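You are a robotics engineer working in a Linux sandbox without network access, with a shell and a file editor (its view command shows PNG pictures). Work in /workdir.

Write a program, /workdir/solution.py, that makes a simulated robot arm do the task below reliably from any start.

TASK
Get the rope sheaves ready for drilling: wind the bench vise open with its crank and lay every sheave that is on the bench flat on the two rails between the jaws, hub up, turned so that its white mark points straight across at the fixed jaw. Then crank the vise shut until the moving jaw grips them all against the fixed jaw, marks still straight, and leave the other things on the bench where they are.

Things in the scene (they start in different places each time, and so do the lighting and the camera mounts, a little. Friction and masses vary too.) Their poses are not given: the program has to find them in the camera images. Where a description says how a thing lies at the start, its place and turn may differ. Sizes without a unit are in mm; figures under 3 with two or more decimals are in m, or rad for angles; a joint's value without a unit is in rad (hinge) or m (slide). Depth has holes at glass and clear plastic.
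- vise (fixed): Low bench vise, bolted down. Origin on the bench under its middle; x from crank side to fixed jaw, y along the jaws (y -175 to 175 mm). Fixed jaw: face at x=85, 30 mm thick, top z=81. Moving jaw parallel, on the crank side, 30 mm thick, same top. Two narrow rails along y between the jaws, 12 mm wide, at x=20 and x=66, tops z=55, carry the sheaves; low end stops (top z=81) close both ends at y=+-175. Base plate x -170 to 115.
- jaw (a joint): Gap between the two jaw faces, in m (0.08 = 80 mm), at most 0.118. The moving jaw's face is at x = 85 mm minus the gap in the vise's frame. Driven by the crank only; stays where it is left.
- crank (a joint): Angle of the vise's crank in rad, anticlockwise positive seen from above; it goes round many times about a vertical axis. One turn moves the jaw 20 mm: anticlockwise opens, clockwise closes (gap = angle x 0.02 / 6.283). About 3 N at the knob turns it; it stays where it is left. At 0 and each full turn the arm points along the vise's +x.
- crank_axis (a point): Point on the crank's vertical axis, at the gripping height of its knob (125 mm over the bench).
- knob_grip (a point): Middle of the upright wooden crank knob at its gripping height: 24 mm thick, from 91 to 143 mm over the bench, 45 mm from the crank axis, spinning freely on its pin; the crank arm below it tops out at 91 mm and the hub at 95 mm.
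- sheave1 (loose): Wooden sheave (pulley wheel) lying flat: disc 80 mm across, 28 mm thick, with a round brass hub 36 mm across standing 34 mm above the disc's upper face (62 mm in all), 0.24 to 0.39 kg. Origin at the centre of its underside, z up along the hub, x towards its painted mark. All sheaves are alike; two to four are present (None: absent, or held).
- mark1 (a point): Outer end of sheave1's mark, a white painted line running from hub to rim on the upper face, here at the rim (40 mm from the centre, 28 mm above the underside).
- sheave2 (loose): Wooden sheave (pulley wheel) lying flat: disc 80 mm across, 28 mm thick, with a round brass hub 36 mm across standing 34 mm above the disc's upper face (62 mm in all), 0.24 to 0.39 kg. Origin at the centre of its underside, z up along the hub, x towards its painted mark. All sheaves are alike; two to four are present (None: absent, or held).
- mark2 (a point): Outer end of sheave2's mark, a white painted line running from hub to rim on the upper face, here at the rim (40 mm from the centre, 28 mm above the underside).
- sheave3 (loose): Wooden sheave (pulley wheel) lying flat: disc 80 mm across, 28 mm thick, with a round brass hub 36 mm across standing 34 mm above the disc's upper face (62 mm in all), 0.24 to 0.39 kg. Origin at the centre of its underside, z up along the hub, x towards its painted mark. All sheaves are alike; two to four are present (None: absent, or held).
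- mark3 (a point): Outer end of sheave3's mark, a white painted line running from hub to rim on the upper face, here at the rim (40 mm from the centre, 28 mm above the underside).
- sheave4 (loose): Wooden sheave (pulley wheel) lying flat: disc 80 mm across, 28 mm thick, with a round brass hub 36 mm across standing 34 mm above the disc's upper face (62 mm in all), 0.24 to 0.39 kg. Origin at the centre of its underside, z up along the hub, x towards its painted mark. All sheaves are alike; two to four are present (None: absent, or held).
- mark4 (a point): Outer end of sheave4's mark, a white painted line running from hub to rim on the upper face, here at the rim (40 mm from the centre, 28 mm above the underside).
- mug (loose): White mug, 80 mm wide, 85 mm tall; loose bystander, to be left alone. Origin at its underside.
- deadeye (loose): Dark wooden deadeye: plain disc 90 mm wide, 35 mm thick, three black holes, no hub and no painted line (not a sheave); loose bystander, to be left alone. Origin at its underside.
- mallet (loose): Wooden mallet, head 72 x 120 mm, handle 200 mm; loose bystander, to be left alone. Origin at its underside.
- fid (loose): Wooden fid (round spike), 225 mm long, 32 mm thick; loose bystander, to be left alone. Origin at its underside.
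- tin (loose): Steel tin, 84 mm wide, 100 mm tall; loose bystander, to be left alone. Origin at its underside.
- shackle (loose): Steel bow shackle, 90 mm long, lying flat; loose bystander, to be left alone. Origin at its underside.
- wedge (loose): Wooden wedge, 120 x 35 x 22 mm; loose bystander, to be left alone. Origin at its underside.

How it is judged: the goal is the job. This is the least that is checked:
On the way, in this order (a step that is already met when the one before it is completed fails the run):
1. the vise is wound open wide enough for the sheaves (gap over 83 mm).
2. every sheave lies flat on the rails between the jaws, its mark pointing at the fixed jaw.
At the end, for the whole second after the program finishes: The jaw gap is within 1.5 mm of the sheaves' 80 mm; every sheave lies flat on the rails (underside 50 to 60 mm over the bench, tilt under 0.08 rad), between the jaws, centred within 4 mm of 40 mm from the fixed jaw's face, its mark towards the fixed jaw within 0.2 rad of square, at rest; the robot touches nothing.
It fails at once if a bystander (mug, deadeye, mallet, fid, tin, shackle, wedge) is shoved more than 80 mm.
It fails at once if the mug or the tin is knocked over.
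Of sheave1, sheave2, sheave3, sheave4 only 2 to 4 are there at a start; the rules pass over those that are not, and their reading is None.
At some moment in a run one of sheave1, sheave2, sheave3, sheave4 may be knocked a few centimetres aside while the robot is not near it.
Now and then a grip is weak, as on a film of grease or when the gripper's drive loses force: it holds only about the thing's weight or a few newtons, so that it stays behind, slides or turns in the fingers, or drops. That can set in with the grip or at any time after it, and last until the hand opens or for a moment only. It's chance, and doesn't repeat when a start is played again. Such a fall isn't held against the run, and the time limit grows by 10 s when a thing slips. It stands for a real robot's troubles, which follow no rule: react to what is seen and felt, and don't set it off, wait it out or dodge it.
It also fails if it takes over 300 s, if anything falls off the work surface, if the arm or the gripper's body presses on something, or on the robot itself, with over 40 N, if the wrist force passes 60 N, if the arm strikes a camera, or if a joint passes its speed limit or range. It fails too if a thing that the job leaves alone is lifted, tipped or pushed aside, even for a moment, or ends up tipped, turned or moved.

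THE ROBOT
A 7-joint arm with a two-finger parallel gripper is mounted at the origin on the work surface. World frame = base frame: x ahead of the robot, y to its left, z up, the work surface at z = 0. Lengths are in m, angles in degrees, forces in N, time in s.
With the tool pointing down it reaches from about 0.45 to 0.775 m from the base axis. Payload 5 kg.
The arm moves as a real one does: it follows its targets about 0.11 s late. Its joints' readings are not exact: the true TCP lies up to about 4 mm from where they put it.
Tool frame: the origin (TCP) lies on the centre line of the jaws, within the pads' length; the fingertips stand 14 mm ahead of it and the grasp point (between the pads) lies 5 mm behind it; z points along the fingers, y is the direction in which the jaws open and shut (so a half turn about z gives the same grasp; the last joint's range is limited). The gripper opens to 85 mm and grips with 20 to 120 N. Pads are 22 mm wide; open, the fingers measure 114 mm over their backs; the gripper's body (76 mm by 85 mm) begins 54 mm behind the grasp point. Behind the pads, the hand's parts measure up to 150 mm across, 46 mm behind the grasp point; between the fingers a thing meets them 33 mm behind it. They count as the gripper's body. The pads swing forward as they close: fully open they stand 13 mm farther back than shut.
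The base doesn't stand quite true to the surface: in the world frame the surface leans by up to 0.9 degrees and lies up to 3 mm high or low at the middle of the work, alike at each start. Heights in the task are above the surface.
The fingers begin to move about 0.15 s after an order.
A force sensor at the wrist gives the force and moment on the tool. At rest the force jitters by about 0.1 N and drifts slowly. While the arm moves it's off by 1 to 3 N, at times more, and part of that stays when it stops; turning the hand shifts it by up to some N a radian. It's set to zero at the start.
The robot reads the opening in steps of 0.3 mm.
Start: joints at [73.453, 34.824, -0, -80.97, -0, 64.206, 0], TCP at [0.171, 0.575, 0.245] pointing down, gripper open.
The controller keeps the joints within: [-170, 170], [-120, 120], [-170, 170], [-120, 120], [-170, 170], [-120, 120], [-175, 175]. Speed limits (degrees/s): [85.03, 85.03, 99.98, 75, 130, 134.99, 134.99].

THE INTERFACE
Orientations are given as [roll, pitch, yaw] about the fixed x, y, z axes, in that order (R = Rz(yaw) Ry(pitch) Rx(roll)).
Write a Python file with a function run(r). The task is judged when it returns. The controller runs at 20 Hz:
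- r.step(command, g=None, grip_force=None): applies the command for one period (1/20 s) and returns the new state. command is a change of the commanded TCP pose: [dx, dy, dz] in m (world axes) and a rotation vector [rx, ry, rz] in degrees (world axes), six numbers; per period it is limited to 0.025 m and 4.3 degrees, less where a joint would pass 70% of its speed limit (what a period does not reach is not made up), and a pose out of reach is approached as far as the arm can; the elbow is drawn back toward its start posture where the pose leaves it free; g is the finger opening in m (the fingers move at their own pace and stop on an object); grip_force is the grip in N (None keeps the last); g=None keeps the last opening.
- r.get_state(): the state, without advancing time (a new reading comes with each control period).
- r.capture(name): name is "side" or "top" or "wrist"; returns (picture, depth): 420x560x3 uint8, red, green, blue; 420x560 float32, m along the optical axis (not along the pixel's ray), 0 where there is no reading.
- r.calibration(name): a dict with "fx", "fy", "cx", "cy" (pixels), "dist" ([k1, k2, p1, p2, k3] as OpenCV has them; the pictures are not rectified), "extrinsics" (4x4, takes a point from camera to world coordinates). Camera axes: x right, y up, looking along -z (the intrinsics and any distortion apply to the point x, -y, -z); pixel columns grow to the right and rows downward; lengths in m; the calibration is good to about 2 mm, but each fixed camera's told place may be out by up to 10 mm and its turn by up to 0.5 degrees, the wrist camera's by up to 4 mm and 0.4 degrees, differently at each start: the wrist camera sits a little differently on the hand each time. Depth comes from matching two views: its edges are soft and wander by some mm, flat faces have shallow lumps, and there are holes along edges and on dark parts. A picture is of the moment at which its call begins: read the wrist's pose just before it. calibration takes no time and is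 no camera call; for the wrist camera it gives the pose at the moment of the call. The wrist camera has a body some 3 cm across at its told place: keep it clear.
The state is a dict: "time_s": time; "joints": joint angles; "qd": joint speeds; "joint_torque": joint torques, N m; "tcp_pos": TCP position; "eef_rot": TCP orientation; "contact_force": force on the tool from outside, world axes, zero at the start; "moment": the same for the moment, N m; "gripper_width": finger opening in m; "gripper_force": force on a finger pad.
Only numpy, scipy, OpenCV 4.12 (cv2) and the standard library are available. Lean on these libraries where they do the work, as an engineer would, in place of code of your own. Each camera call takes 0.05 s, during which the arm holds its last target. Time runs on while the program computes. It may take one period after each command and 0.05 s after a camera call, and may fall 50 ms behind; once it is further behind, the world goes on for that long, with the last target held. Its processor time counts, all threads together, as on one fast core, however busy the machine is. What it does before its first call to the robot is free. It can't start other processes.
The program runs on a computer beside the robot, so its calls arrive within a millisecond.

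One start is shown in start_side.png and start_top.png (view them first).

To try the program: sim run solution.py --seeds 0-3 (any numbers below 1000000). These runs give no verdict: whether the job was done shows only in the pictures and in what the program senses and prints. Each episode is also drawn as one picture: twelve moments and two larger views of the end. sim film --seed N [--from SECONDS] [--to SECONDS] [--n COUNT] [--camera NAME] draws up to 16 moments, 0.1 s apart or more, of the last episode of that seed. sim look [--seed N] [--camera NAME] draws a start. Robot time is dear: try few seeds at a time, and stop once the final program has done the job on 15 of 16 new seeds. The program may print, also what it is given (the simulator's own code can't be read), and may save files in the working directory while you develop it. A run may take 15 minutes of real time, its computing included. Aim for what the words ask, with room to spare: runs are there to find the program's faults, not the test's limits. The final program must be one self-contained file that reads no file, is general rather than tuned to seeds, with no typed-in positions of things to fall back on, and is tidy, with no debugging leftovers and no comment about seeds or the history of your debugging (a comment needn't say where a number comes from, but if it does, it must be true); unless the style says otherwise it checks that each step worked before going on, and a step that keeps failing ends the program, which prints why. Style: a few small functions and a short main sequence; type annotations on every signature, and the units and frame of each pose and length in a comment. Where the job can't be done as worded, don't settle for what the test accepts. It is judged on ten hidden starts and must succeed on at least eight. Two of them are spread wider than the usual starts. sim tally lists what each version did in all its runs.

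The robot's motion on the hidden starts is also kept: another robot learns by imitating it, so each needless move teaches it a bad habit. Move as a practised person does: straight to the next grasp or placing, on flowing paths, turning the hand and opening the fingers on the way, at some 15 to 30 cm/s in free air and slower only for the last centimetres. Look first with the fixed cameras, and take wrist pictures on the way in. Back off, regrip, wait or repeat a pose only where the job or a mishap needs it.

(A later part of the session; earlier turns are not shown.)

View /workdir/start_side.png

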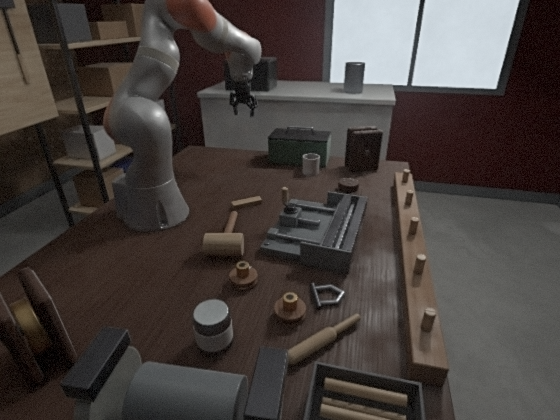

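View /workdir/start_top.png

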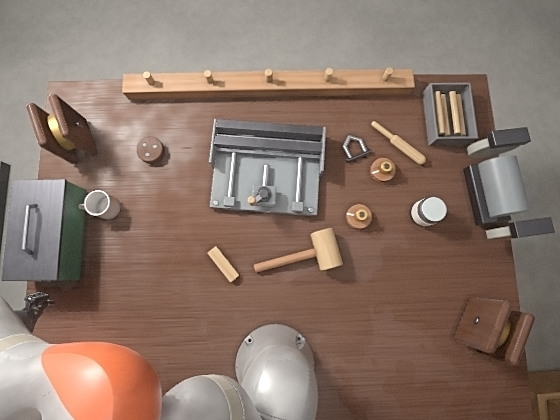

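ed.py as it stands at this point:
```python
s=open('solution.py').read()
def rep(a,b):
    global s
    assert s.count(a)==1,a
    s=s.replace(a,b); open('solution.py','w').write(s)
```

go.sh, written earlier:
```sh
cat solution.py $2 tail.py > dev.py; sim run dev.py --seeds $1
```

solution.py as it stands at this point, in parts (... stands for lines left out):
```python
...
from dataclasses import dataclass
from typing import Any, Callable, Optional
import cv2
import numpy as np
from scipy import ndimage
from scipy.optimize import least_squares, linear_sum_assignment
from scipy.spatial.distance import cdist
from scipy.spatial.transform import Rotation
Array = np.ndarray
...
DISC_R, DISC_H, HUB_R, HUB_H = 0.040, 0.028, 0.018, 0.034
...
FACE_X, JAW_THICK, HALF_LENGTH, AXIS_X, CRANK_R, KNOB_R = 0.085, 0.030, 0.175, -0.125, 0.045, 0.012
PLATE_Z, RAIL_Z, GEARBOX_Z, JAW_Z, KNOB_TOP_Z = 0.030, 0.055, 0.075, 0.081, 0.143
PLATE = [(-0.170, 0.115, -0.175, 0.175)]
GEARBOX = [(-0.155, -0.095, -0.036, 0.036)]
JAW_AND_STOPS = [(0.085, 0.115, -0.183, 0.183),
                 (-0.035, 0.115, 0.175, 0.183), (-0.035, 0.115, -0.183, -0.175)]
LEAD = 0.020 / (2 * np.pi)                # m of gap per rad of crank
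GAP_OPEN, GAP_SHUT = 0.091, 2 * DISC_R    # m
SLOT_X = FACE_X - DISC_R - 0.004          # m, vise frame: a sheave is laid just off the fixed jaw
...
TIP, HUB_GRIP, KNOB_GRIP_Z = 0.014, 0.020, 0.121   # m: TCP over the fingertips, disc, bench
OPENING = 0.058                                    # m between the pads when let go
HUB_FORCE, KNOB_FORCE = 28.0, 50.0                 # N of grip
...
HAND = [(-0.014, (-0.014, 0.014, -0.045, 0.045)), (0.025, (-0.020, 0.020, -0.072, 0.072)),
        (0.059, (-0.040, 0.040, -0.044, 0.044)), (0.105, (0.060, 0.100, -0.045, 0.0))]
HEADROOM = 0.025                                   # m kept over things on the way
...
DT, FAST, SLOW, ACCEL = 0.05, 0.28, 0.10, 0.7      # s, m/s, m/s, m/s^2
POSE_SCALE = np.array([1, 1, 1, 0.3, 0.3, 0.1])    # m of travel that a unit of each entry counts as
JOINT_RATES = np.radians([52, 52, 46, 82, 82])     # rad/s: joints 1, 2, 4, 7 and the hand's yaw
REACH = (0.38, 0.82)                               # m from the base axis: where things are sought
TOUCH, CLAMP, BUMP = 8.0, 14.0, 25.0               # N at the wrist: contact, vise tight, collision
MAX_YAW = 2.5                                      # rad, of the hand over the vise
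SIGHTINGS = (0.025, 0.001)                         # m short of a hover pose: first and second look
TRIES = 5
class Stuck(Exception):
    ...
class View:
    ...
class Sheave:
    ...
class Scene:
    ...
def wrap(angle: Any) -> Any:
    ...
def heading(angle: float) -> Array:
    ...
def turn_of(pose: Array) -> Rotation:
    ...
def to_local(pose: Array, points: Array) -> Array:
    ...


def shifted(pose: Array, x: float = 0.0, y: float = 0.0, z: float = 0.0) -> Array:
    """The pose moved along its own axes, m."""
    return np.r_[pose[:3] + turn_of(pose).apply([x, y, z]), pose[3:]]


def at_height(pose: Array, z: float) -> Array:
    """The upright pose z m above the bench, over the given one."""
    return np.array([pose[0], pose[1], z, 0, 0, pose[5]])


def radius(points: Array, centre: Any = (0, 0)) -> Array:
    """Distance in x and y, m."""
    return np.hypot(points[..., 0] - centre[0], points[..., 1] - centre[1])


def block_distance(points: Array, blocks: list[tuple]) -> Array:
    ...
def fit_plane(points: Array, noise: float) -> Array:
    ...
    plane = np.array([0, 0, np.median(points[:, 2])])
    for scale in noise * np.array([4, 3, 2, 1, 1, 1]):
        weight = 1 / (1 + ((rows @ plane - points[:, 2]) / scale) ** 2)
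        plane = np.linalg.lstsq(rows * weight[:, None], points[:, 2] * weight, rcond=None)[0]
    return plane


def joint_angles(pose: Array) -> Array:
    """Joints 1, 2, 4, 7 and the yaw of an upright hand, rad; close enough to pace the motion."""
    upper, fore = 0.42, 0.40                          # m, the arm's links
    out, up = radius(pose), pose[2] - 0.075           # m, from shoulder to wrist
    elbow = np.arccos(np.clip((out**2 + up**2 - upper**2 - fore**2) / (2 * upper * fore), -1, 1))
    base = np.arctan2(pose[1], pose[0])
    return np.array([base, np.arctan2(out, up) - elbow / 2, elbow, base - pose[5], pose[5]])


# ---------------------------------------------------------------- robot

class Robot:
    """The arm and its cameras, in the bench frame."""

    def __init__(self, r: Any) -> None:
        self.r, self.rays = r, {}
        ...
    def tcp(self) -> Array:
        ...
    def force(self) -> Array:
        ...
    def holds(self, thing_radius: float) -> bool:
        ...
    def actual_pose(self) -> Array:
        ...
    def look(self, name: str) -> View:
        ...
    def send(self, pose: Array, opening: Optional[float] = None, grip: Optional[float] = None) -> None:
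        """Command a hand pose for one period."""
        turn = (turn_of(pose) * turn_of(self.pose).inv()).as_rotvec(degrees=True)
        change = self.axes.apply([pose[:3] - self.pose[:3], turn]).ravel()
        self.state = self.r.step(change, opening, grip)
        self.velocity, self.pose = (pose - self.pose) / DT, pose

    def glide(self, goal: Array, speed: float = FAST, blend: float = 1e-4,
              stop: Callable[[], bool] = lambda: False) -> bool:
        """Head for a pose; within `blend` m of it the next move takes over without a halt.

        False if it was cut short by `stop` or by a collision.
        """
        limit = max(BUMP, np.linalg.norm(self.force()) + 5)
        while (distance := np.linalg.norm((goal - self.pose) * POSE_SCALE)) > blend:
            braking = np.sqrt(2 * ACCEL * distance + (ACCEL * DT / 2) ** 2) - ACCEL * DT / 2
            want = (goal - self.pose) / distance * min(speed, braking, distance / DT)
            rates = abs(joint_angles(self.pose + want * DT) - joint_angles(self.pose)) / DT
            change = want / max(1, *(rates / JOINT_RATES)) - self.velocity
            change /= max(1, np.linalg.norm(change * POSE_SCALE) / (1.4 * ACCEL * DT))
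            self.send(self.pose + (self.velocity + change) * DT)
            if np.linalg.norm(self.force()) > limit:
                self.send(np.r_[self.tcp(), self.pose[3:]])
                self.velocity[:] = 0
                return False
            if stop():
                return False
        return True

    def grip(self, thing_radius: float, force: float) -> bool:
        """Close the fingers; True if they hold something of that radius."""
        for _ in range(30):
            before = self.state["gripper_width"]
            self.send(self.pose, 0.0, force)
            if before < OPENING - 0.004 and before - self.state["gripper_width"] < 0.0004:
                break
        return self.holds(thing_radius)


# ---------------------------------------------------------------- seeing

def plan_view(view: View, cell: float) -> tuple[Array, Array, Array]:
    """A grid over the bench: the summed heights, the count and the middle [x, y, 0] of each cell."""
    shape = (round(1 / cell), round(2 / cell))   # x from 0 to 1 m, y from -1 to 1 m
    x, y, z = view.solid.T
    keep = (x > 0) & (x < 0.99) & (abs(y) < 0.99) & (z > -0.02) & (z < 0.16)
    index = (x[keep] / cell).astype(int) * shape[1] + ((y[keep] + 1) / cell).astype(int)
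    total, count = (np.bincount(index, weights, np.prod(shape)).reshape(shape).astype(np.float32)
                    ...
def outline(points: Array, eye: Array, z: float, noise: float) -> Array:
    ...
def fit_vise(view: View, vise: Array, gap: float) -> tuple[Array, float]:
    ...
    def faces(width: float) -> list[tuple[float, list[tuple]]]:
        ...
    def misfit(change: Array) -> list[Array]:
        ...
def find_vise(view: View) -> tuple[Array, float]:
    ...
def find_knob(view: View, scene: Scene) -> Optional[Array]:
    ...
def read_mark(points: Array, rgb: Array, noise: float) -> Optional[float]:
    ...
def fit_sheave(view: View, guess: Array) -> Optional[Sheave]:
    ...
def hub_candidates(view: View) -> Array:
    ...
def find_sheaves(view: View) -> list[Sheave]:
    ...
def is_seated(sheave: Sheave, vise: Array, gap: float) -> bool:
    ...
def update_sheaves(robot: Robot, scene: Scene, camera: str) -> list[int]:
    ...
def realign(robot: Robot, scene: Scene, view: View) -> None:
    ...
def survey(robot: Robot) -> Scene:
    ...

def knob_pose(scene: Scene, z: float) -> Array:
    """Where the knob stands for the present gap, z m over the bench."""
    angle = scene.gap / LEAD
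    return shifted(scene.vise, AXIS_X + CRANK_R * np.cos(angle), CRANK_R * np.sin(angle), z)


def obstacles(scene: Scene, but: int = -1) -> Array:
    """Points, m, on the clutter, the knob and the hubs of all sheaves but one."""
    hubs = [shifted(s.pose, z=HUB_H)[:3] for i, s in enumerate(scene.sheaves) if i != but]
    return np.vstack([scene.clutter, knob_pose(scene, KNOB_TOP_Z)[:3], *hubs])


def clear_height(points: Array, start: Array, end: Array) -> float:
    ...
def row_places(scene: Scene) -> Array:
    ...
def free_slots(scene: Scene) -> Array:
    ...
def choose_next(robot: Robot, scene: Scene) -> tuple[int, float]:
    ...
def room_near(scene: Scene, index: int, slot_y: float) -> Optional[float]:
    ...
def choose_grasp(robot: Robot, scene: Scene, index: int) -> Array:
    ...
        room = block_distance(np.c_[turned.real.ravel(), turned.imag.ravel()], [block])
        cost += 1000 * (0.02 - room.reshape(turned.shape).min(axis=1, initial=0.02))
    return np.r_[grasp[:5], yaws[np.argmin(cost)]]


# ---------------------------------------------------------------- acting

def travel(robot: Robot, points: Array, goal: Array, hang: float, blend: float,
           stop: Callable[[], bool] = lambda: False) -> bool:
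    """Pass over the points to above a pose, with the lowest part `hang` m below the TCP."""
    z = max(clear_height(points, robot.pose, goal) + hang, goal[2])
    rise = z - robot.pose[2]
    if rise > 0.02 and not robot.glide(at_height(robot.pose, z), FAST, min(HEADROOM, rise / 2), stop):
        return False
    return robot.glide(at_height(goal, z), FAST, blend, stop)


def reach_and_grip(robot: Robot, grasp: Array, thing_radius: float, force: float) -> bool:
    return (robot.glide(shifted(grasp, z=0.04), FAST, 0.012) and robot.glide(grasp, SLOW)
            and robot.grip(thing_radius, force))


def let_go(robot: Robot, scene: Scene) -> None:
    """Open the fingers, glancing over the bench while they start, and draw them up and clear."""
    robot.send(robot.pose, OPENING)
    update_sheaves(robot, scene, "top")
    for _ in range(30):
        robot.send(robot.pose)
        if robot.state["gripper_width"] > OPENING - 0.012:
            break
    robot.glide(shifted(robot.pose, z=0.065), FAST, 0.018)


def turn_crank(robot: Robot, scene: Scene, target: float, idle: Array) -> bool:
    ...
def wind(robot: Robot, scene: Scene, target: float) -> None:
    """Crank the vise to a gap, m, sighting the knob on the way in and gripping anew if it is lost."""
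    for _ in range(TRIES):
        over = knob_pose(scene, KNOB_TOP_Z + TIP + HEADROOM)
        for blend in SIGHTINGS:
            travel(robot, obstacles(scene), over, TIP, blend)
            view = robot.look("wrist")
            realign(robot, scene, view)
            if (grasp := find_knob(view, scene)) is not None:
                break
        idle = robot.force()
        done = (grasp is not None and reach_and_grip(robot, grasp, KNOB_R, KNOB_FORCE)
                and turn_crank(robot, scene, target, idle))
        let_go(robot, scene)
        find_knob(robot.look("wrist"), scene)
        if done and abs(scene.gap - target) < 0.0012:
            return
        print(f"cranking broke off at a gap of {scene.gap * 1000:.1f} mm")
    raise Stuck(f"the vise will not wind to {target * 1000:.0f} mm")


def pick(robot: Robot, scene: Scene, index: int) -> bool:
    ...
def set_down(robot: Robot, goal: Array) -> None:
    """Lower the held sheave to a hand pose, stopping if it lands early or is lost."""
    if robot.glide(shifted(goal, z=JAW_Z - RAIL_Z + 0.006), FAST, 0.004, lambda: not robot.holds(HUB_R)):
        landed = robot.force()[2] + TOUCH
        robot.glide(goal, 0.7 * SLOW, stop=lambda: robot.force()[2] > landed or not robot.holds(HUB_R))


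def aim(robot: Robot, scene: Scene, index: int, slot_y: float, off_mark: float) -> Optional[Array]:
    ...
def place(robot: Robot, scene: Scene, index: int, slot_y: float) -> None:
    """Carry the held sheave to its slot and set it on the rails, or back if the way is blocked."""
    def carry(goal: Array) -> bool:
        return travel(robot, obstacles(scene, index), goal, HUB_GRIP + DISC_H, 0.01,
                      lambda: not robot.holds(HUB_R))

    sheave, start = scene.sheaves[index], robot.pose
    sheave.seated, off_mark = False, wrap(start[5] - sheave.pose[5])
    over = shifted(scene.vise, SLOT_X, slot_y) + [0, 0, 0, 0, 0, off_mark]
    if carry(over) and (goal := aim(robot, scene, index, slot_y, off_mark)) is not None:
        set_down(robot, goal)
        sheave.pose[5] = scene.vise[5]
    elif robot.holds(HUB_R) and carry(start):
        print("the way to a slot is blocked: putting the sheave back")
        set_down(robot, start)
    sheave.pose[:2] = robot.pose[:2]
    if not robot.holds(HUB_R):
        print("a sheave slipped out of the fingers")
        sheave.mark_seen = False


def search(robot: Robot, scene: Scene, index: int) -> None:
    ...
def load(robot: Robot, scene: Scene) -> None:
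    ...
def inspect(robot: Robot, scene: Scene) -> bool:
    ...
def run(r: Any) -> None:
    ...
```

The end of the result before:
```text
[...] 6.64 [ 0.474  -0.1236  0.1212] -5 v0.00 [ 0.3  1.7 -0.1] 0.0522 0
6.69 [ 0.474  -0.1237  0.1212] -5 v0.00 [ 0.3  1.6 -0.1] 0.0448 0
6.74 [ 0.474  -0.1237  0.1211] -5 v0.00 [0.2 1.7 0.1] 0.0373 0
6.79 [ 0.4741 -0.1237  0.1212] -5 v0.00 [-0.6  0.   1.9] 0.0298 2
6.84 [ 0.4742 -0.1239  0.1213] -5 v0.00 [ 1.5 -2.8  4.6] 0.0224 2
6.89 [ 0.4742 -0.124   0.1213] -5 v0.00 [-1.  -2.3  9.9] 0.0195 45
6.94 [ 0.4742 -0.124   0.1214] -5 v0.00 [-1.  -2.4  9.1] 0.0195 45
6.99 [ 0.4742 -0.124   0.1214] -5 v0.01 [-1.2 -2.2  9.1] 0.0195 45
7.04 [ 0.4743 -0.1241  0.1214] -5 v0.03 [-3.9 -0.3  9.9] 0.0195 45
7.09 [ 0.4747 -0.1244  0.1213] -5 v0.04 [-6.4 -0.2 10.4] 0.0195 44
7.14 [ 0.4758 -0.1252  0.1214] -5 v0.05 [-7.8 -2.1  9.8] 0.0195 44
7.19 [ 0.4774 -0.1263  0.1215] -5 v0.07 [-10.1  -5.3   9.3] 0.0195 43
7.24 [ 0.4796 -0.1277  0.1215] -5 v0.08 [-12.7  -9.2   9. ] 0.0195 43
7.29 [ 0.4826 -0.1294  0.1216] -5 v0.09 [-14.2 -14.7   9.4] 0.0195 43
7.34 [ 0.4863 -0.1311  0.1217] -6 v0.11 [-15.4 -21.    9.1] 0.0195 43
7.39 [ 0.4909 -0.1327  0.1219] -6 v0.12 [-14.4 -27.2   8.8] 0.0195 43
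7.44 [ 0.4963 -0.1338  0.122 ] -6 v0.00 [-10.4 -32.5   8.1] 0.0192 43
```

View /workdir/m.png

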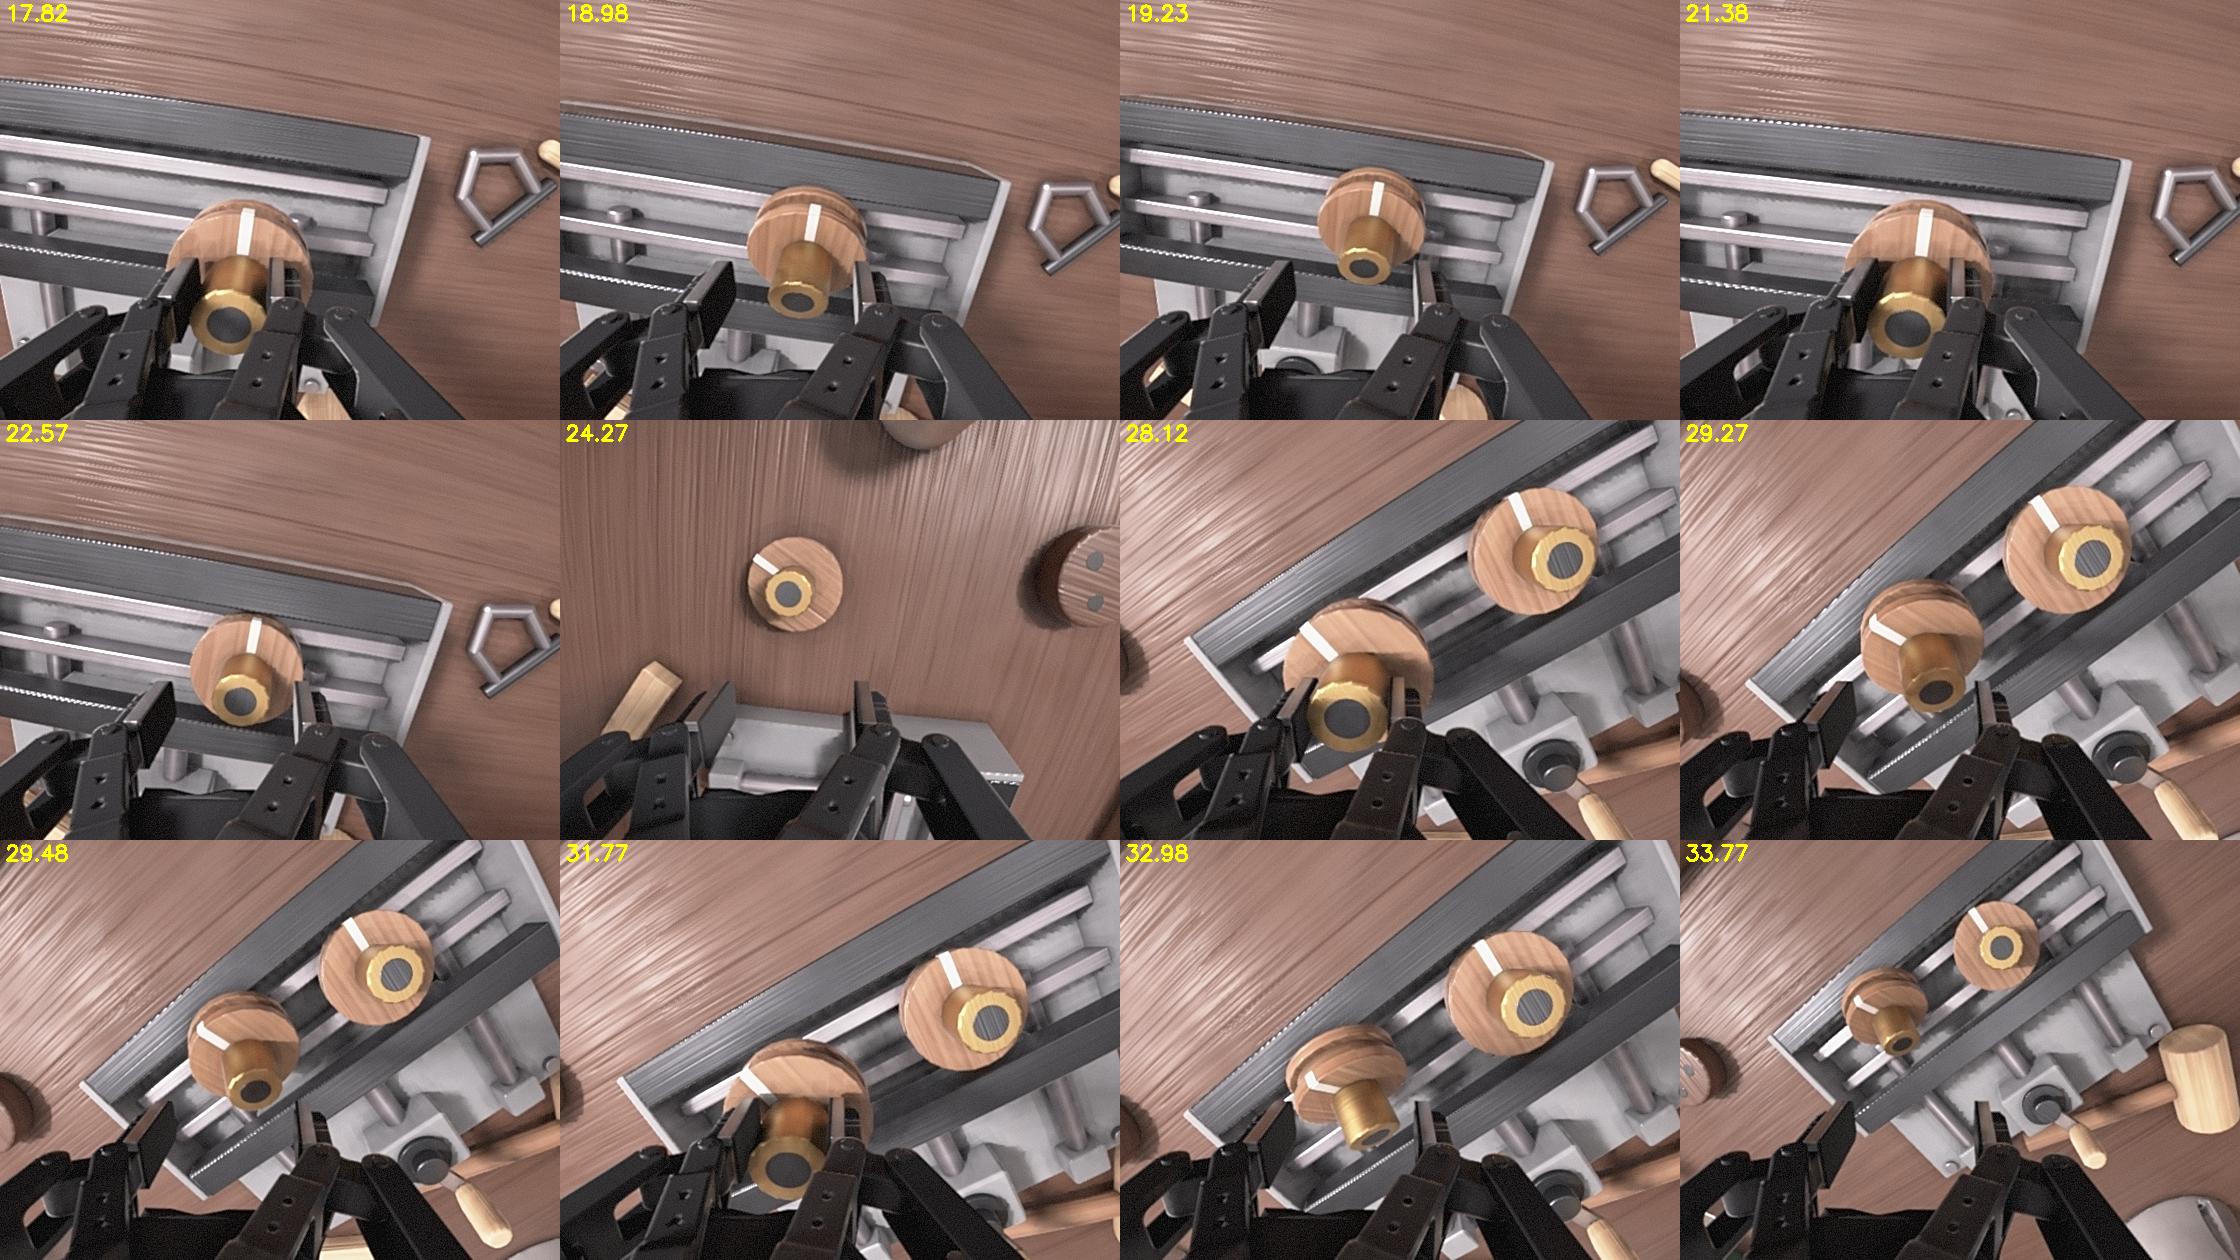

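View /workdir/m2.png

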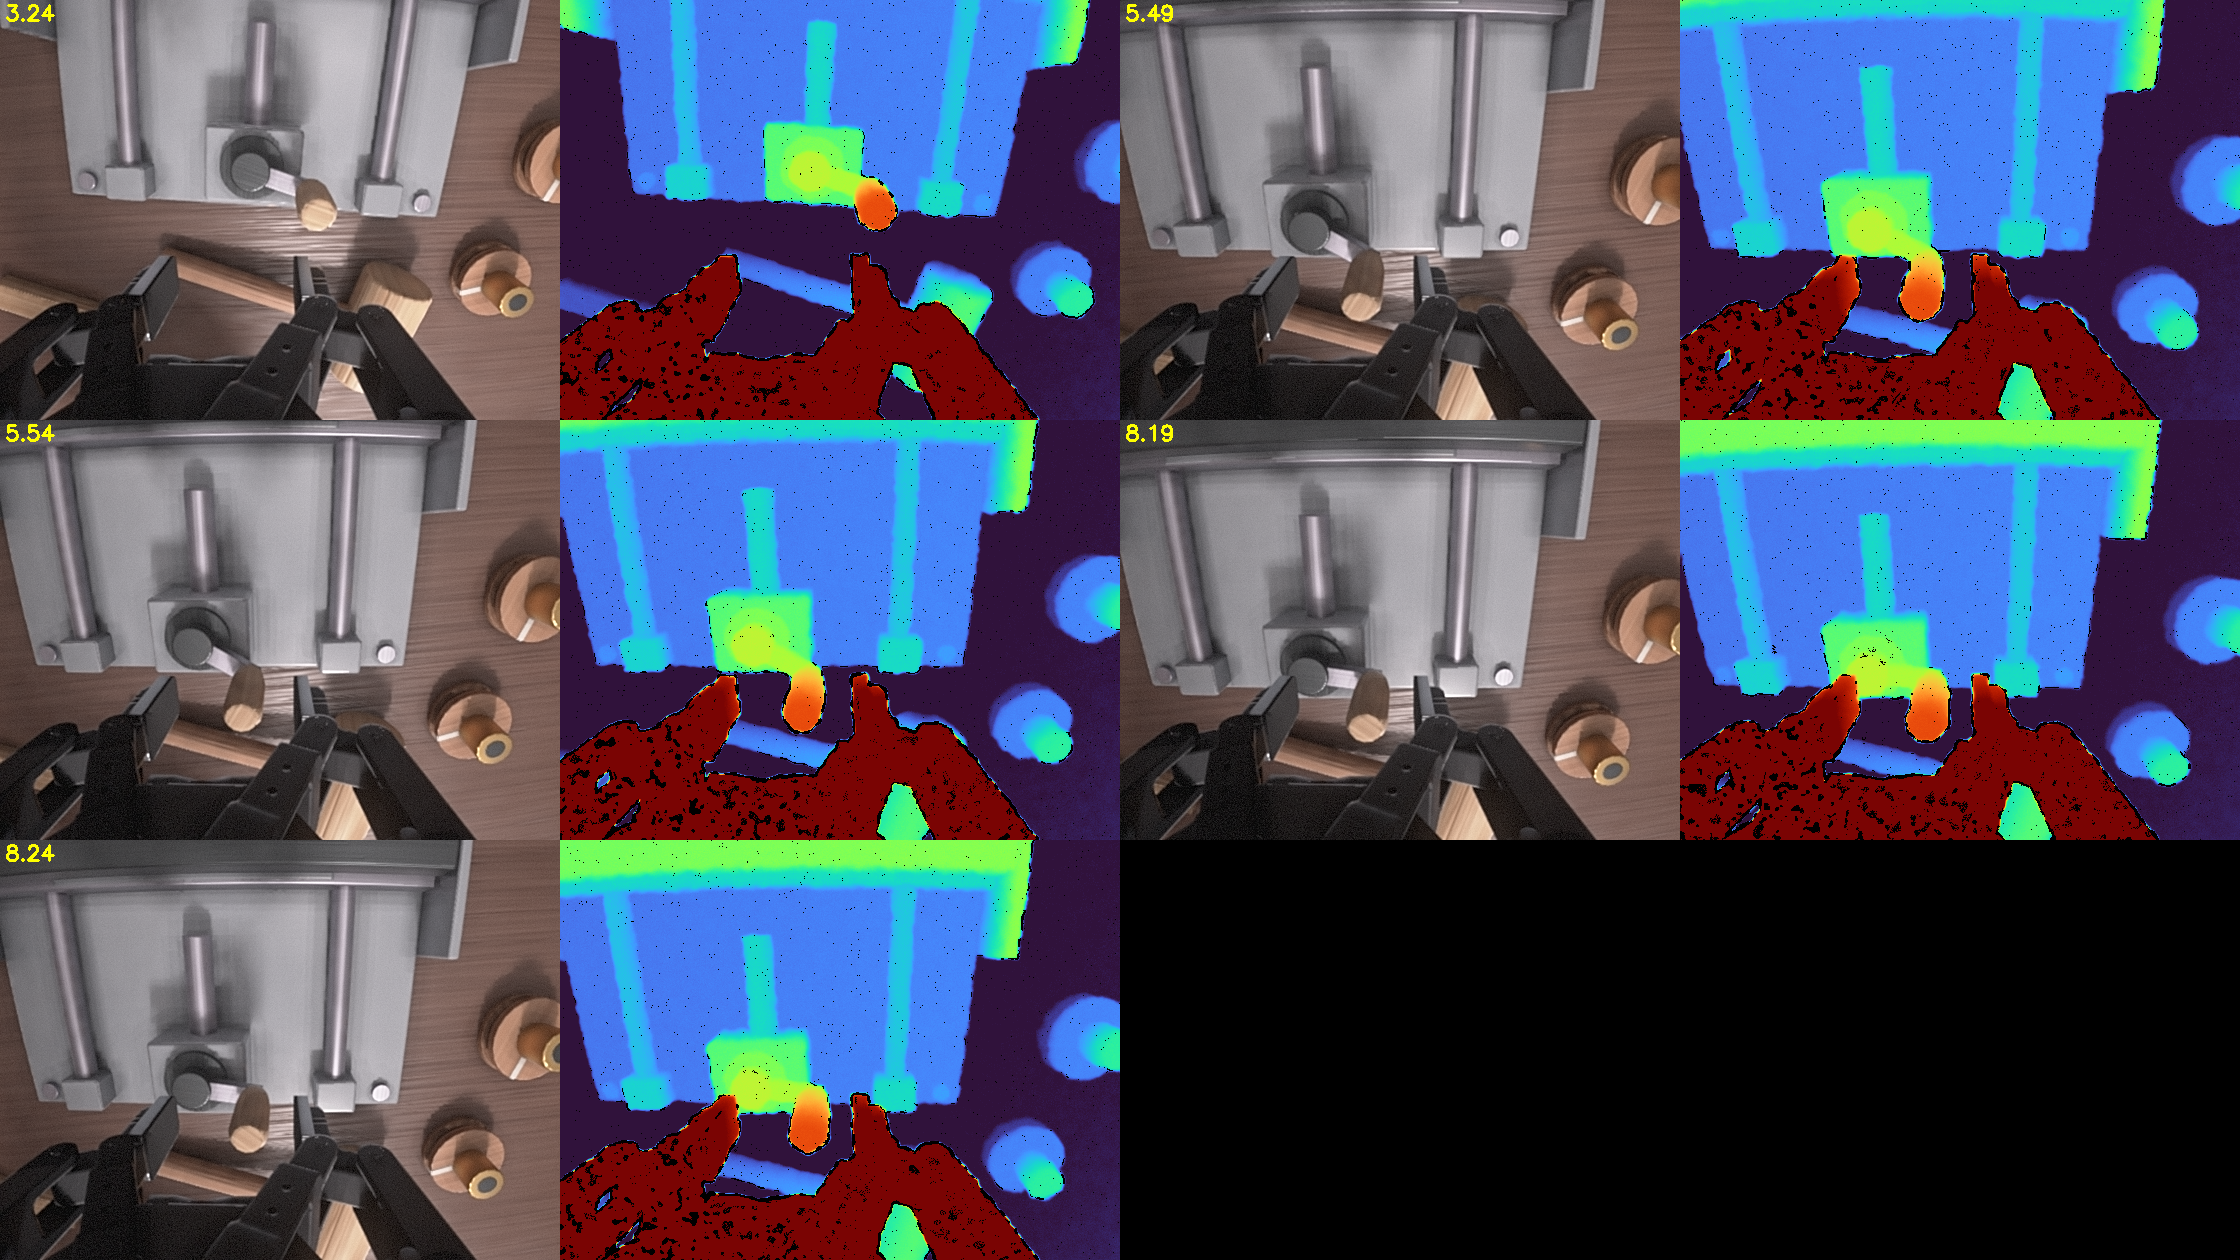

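```bash
cd /workdir; cat >> ed.py <<'E'
def between(a,b,new):
    i=s.index(a);j=s.index(b,i) if b else len(s);rep(s[i:j],new)
E
python3 - <<'E'
from ed import rep,between
between("def at_height","def radius",'''def at_height(pose: Array, z: float) -> Array:
    """The pose moved to z m above the bench."""
    return np.r_[pose[:2], z, pose[3:]]


''')
between("def joint_angles","# ---------------------------------------------------------------- robot",'''def wrist_of(pose: Array) -> Array:
    """The wrist joint of a hand pose, m from the shoulder joint."""
    return shifted(pose, z=HAND_LENGTH)[:3] - [0, 0, SHOULDER_Z]


def reachable(pose: Array) -> Array:
    """The hand pose, moved in or out as far as the elbow's range requires."""
    wrist = wrist_of(pose)
    out = np.sqrt(np.clip(np.linalg.norm(wrist), *WRIST_RANGE) ** 2 - wrist[2] ** 2)
    return np.r_[pose[:2] + wrist[:2] * (out / radius(wrist) - 1), pose[2:]]


def joint_angles(pose: Array) -> Array:
    """Joints 1, 2, 4, 7 and the hand's yaw, rad; close enough to pace the motion."""
    wrist = wrist_of(pose)
    elbow = 2 * np.arccos(min(1, np.linalg.norm(wrist) / ARM_LENGTH))
    base, shoulder = np.arctan2(wrist[1], wrist[0]), np.arctan2(radius(wrist), wrist[2]) - elbow / 2
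    return np.array([base, shoulder, elbow, base - pose[5], pose[5]])


''')
rep("# Motion.\n","""# Arm, m.
SHOULDER_Z, ARM_LENGTH, HAND_LENGTH = 0.36, 0.82, 0.286
WRIST_RANGE = (0.42, 0.805)                        # from the shoulder
# Motion.
""")
rep('''        """Command a hand pose for one period."""
''','''        """Command a hand pose for one period."""
        pose = reachable(pose)
''')
rep("        limit = max(BUMP,","        goal, limit = reachable(goal), max(BUMP,")
between("            if np.linalg.norm(self.force()) > limit:","        return True",'''            if stop() or np.linalg.norm(self.force()) > limit:
                self.send(np.r_[self.tcp(), self.pose[3:]])
                self.velocity[:] = 0
                return False
''')
between("    def grip(","\n\n# ---------------------------------------------------------------- seeing",'''    def wait_for_fingers(self, done: Callable[[float, float], bool]) -> None:
        """Hold still until `done(width, last change)`, m; note any motion the controller left out."""
        for _ in range(30):
            before = self.state["gripper_width"]
            self.send(self.pose)
            if done(self.state["gripper_width"], self.state["gripper_width"] - before):
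                break
        if np.linalg.norm(self.tcp() - self.pose[:3]) > 0.002:
            self.pose = self.actual_pose()

    def grip(self, thing_radius: float, force: float) -> bool:
        """Close the fingers; True if they hold something of that radius."""
        self.send(self.pose, 0.0, force)
        self.wait_for_fingers(lambda width, change: width < OPENING - 0.004 and abs(change) < 0.0004)
        return self.holds(thing_radius)
''')
rep("""    for _ in range(30):
        robot.send(robot.pose)
        if robot.state["gripper_width"] > OPENING - 0.012:
            break
""","""    robot.wait_for_fingers(lambda width, _: width > OPENING - 0.012)
""")
between("def travel","def reach_and_grip",'''def travel(robot: Robot, points: Array, goal: Array, hang: float, blend: float,
           stop: Callable[[], bool] = lambda: False) -> bool:
    """Pass over the points, and round the robot's base, to above a pose.

    The lowest part of the hand or its load hangs `hang` m below the TCP.
    """
    start = robot.pose
    inmost = min(np.linspace(start, goal, 21), key=radius)
    bulge = min(0.46, radius(start), radius(goal)) / radius(inmost)
    corners = [np.r_[inmost[:2] * bulge, inmost[2:]]] if bulge > 1.05 else []
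    route = [start, *corners, goal]
    z = max(goal[2], *(clear_height(points, a, b) + hang for a, b in zip(route, route[1:])))
    legs = [(at_height(corner, max(z, corner[2])), 0.1) for corner in corners] + [(at_height(goal, z), blend)]
    if z - start[2] > 0.02:
        legs.insert(0, (np.r_[start[:2], z, goal[3:5], start[5]], min(HEADROOM, (z - start[2]) / 2)))
    return all(robot.glide(pose, FAST, near, stop) for pose, near in legs)


''')
rep('''def obstacles(''','''def crank_lean(scene: Scene) -> Array:
    """Lean of the hand, rad, about its pads' axis that keeps all the knob's circle within reach."""
    short = WRIST_RANGE[0] + 0.01 + CRANK_R - radius(shifted(scene.vise, x=AXIS_X))
    return np.arcsin(max(0, short) / HAND_LENGTH) * heading(scene.vise[5] + np.pi / 2)[:2]


def obstacles(''')
rep("""KNOB_TOP_Z + TIP + HEADROOM)
""","""KNOB_TOP_Z + TIP + HEADROOM)
        over[3:5] = crank_lean(scene)
""")
rep("""is not None:
                break
""","""is not None:
                grasp[3:5] = over[3:5]
                break
""")
rep("0.7 * SLOW","SLOW / 2")
E
sh go.sh 3-6
```

```text
seed 3: ran (32.08 s, 0.08 s of it while the program computed)
  peaks (forces smoothed over 0.04 s; joint_speed as a share of its limit): {'wrist_N': 26.02, 'joint_speed': 0.62}
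  printed:
    0.15-0.33 survey (array([ 0.5634,  0.0227, -0.001 ,  0.    ,  0.    ,  0.0219]), np.float64(0.0243), ['[ 0.4456 -0.2351  0.0286 -0.     -0.     -0.06  ]M-', '[0.4557 0.3316 0.0234 0.     0.     2.5361]M-'])
    2.63-3.78 reach_and_grip (True, array([ 0.4554,  0.0682,  0.1252, -0.0028,  0.1267,  0.0129]))
    3.78-10.63 turn_crank (True, np.float64(0.0908))
    10.68-10.73 update_sheaves ('top', [0, 1])
    12.38-12.43 update_sheaves ('wrist', [(0, '[ 0.4486 -0.2268  0.0338 -0.     -0.     -0.1886]M-')])
    12.43-13.88 reach_and_grip (True, array([ 0.4486, -0.2268,  0.0538, -0.    , -0.    , -0.0317]))
    13.88-16.43 place (None, array([0.5612, 0.0265, 0.0062, 0.    , 0.    , 0.0185]))
    16.48-16.53 update_sheaves ('top', [1])
    17.03-17.08 update_sheaves ('wrist', [(0, '[ 0.6033 -0.0277  0.0892 -0.     -0.      0.018 ]MS')])
    18.68-18.73 update_sheaves ('wrist', [(1, '[ 0.4577  0.3352  0.0317 -0.     -0.      2.6323]M-')])
    18.73-20.13 reach_and_grip (True, array([ 0.4577,  0.3352,  0.0517, -0.    , -0.    ,  1.9411]))
    20.13-23.53 place (None, array([0.5619, 0.025 , 0.0062, 0.    , 0.    , 0.0171]))
    23.58-23.63 update_sheaves ('top', [0])
    24.13-24.18 update_sheaves ('wrist', [(0, '[ 0.6032 -0.0284  0.0892  0.     -0.      0.0114]MS'), (1, '[ 0.6014  0.0803  0.089   0.     -0.      0.0295]MS')])
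    25.43-26.63 reach_and_grip (True, array([ 0.3991,  0.0095,  0.1259, -0.0023,  0.1316,  0.0197]))
    26.63-29.43 turn_crank (np.True_, np.float64(0.0794))
    29.48-29.53 update_sheaves ('top', [])
    30.73-30.78 update_sheaves ('wrist', [(0, '[ 0.6074 -0.027   0.089  -0.     -0.      0.0147]MS'), (1, '[ 0.6051  0.0819  0.0888  0.     -0.      0.0262]MS')])
    30.18-30.78 inspect (True, [array([ 0.0449, -0.0541,  0.0841, -0.005 ]), array([0.0448, 0.0548, 0.0838, 0.0064])])
    done: 2 sheaves clamped, gap 79.8 mm
    d/r_18106953.pkl
seed 4: ran (51.45 s, 0.05 s of it while the program computed)
  peaks (forces smoothed over 0.04 s; joint_speed as a share of its limit): {'wrist_N': 19.34, 'joint_speed': 0.62}
  printed:
    0.15-0.25 survey (array([ 0.6067, -0.1036, -0.0042,  0.    ,  0.    , -0.1031]), np.float64(0.0339), ['[ 0.3389 -0.3344  0.0259 -0.      0.      1.7278]M-', '[ 0.4192  0.3825  0.0275 -0.      0.     -2.2789]M-', '[ 0.4685 -0.3833  0.0269 -0.      0.      2.7584]M-'])
    3.25-4.40 reach_and_grip (True, array([ 0.4774, -0.1333,  0.1209,  0.    ,  0.    , -0.0955]))
    4.40-10.25 turn_crank (True, np.float64(0.0908))
    10.30-10.35 update_sheaves ('top', [0, 1, 2])
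    12.25-12.30 update_sheaves ('wrist', [(0, '[ 0.348  -0.3376  0.0271  0.     -0.      1.7868]M-'), (2, '[ 0.4774 -0.3879  0.0272 -0.      0.      2.6995]M-')])
    12.30-13.75 reach_and_grip (True, array([ 0.348 , -0.3376,  0.0471,  0.    , -0.    ,  1.1496]))
    13.75-17.15 place (None, array([ 0.615 , -0.1058,  0.0006,  0.    ,  0.    , -0.0975]))
    17.20-17.25 update_sheaves ('top', [1, 2])
    17.75-17.80 update_sheaves ('wrist', [(0, '[ 0.6554 -0.11    0.0836  0.     -0.     -0.0872]MS')])
    20.05-20.10 update_sheaves ('wrist', [(2, '[ 0.4764 -0.3882  0.0279 -0.      0.      2.721 ]M-')])
    20.10-21.45 reach_and_grip (True, array([ 0.4764, -0.3882,  0.0479, -0.    ,  0.    ,  2.0216]))
    21.45-25.20 place (None, array([ 0.6147, -0.1052,  0.0009,  0.    ,  0.    , -0.0997]))
    25.25-25.30 update_sheaves ('top', [0, 1, 2])
    25.80-25.85 update_sheaves ('wrist', [(0, '[ 0.6443 -0.2163  0.0837 -0.     -0.     -0.0955]MS')])
    29.15-29.20 update_sheaves ('wrist', [(1, '[ 0.4241  0.3787  0.0278 -0.     -0.     -2.2242]M-')])
    29.20-29.25 update_sheaves ('top', [0, 1, 2])
    31.80-31.85 update_sheaves ('wrist', [(0, '[ 0.6454 -0.2165  0.0833  0.     -0.     -0.0859]MS'), (2, '[ 0.6559 -0.1096  0.0834 -0.     -0.     -0.0923]MS')])
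    31.85-33.60 reach_and_grip (True, array([ 0.6559, -0.1096,  0.1034, -0.    , -0.    ,  0.5326]))
    33.60-35.05 place (None, array([ 0.6153, -0.1049,  0.0004,  0.    ,  0.    , -0.0957]))
    35.10-35.15 update_sheaves ('top', [1])
    35.65-35.70 update_sheaves ('wrist', [(2, '[ 0.6561 -0.1092  0.0835 -0.      0.     -0.0845]MS')])
    37.90-37.95 update_sheaves ('wrist', [(1, '[ 0.4224  0.3778  0.0284  0.     -0.     -2.2396]M-')])
    37.95-39.30 reach_and_grip (True, array([ 0.4224,  0.3778,  0.0484,  0.    , -0.    , -1.6265]))
    39.30-43.00 place (None, array([ 0.6164, -0.1052,  0.0006,  0.    ,  0.    , -0.0957]))
    43.05-43.10 update_sheaves ('top', [0])
    43.60-43.65 update_sheaves ('wrist', [(0, '[ 0.6462 -0.2157  0.0844 -0.      0.     -0.0814]MS'), (1, '[ 0.6672 -0.0023  0.0835 -0.      0.     -0.0894]MS')])
    44.80-46.00 reach_and_grip (True, array([ 0.4517, -0.1024,  0.1206,  0.    ,  0.    , -0.0975]))
    46.00-48.75 turn_crank (np.True_, np.float64(0.0795))
    48.80-48.85 update_sheaves ('top', [1])
    50.05-50.10 update_sheaves ('wrist', [(0, '[ 0.6493 -0.2155  0.0829 -0.      0.     -0.0955]MS'), (1, '[ 0.6698 -0.0029  0.0828 -0.     -0.     -0.0816]MS'), (2, '[ 0.6597 -0.1095  0.0829 -0.     -0.     -0.0989]MS')])
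    49.50-50.10 inspect (True, [array([ 0.0446, -0.1076,  0.0833,  0.002 ]), array([0.0444, 0.1059, 0.0832, 0.0159]), array([ 0.0447, -0.0011,  0.0834, -0.0014])])
    done: 3 sheaves clamped, gap 79.7 mm
    d/r_18131411.pkl
seed 5: ran (37.45 s, 0.05 s of it while the program computed)
  peaks (forces smoothed over 0.04 s; joint_speed as a share of its limit): {'wrist_N': 21.44, 'joint_speed': 0.61}
  printed:
    0.15-0.25 survey (array([ 0.5848, -0.0185, -0.0082,  0.    ,  0.    , -0.0713]), np.float64(0.0348), ['[ 0.4417 -0.2719  0.0216  0.      0.     -2.0773]M-', '[ 0.4673  0.2396  0.0211 -0.     -0.      0.9724]M-', '[ 0.512  -0.4398  0.0223  0.      0.      0.0036]M-'])
    3.00-4.10 reach_and_grip (True, array([ 0.4633, -0.0538,  0.123 ,  0.0037,  0.0517, -0.0648]))
    4.10-9.90 turn_crank (True, np.float64(0.0909))
    9.95-10.00 update_sheaves ('top', [0, 1, 2])
    11.75-11.80 update_sheaves ('wrist', [(0, '[ 0.4432 -0.2758  0.0319 -0.      0.     -2.0873]M-')])
    11.80-13.25 reach_and_grip (True, array([ 0.4432, -0.2758,  0.0519, -0.    ,  0.    , -1.4294]))
    13.25-16.35 place (None, array([ 0.5896, -0.0177,  0.0013,  0.    ,  0.    , -0.0717]))
    16.40-16.45 update_sheaves ('top', [1, 2])
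    16.95-17.00 update_sheaves ('wrist', [(0, '[ 0.6311 -0.0207  0.0845 -0.     -0.     -0.0744]MS')])
    18.20-18.25 update_sheaves ('wrist', [(1, '[ 0.4692  0.2362  0.0289 -0.     -0.      0.9368]M-')])
    18.25-19.60 reach_and_grip (True, array([ 0.4692,  0.2362,  0.0489, -0.    , -0.    ,  0.5536]))
    19.60-22.20 place (None, array([ 0.5888, -0.0215,  0.002 ,  0.    ,  0.    , -0.0709]))
    22.25-22.30 update_sheaves ('top', [0, 2])
    22.80-22.85 update_sheaves ('wrist', [(0, '[ 0.63   -0.024   0.0851 -0.      0.     -0.0903]MS'), (1, '[ 0.6369  0.0823  0.0843 -0.      0.     -0.0709]MS')])
    24.85-24.90 update_sheaves ('wrist', [(2, '[ 0.5153 -0.4398  0.0329 -0.     -0.     -0.1017]M-')])
    24.90-26.25 reach_and_grip (True, array([ 0.5153, -0.4398,  0.0529, -0.    , -0.    , -0.4448]))
    26.25-29.05 place (None, array([ 0.5884, -0.0202,  0.002 ,  0.    ,  0.    , -0.072 ]))
    29.10-29.15 update_sheaves ('top', [0, 1])
    29.65-29.70 update_sheaves ('wrist', [(2, '[ 0.6215 -0.1307  0.0853 -0.      0.     -0.0782]MS')])
    30.80-32.00 reach_and_grip (True, array([ 0.4256, -0.0234,  0.1226,  0.0028,  0.0389, -0.0694]))
    32.00-34.75 turn_crank (np.True_, np.float64(0.0795))
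    34.80-34.85 update_sheaves ('top', [1])
    36.05-36.10 update_sheaves ('wrist', [(0, '[ 0.6339 -0.0233  0.0849 -0.      0.     -0.0933]MS'), (1, '[ 0.6418  0.0831  0.0842 -0.      0.     -0.0823]MS'), (2, '[ 0.6266 -0.1292  0.0857 -0.      0.     -0.0967]MS')])
    35.50-36.10 inspect (True, [array([ 0.0453, -0.0001,  0.0833, -0.0239]), array([ 0.0458,  0.1066,  0.0826, -0.013 ]), array([ 0.0453, -0.1062,  0.0841, -0.0273])])
    done: 3 sheaves clamped, gap 79.8 mm
    d/r_18110414.pkl
seed 6: ran (31.46 s, 0.06 s of it while the program computed)
  peaks (forces smoothed over 0.04 s; joint_speed as a share of its limit): {'wrist_N': 14.87, 'joint_speed': 0.62}
  printed:
    0.15-0.25 survey (array([ 0.6054, -0.0892, -0.0014,  0.    ,  0.    , -0.0164]), np.float64(0.0421), ['[ 0.4502 -0.3304  0.0315  0.     -0.      1.0329]M-', '[ 0.4547  0.3899  0.0212 -0.      0.      1.5097]M-'])
    3.05-4.20 reach_and_grip (True, array([ 0.5251, -0.0613,  0.1229,  0.    ,  0.    , -0.0297]))
    4.20-9.35 turn_crank (True, np.float64(0.0908))
    9.40-9.45 update_sheaves ('top', [0, 1])
    11.05-11.10 update_sheaves ('wrist', [(0, '[ 0.4511 -0.3288  0.0303  0.      0.      0.9864]M-')])
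    11.10-12.55 reach_and_grip (True, array([ 0.4511, -0.3288,  0.0503,  0.    ,  0.    ,  0.4174]))
    12.55-15.25 place (None, array([ 0.6067, -0.089 ,  0.0028,  0.    ,  0.    , -0.0293]))
    15.30-15.35 update_sheaves ('top', [1])
    15.85-15.90 update_sheaves ('wrist', [(0, '[ 0.6458 -0.1454  0.0859 -0.      0.     -0.0174]MS')])
    18.10-18.15 update_sheaves ('wrist', [(1, '[0.4694 0.3852 0.0297 0.     0.     1.7449]M-')])
    18.15-19.55 reach_and_grip (True, array([0.4694, 0.3852, 0.0497, 0.    , 0.    , 1.298 ]))
    19.55-23.00 place (None, array([ 0.6077, -0.0894,  0.0027,  0.    ,  0.    , -0.0285]))
    23.05-23.10 update_sheaves ('top', [0])
    23.60-23.65 update_sheaves ('wrist', [(0, '[ 0.6466 -0.1456  0.0858 -0.     -0.     -0.0158]MS'), (1, '[ 0.65   -0.0359  0.0858 -0.      0.     -0.0141]MS')])
    24.75-25.95 reach_and_grip (True, array([ 0.4438, -0.0977,  0.1228,  0.    ,  0.    , -0.0287]))
    25.95-28.75 turn_crank (np.True_, np.float64(0.0794))
    28.80-28.85 update_sheaves ('top', [1])
    30.05-30.10 update_sheaves ('wrist', [(0, '[ 0.6508 -0.1447  0.0852 -0.      0.     -0.0209]MS'), (1, '[ 0.6556  0.0207  0.0851  0.      0.     -0.0798]MS')])
    29.50-30.10 inspect (True, [array([ 0.0453, -0.0549,  0.0833,  0.0079]), array([ 0.0453,  0.1106,  0.0833, -0.051 ])])
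    done: 2 sheaves clamped, gap 79.7 mm
    d/r_18103128.pkl
seed 3 drawn, picture: /workdir/pics/film_15_3.png
seed 4 drawn, picture: /workdir/pics/film_15_4.png
seed 5 drawn, picture: /workdir/pics/film_15_5.png
seed 6 drawn, picture: /workdir/pics/film_15_6.png
4 run
```

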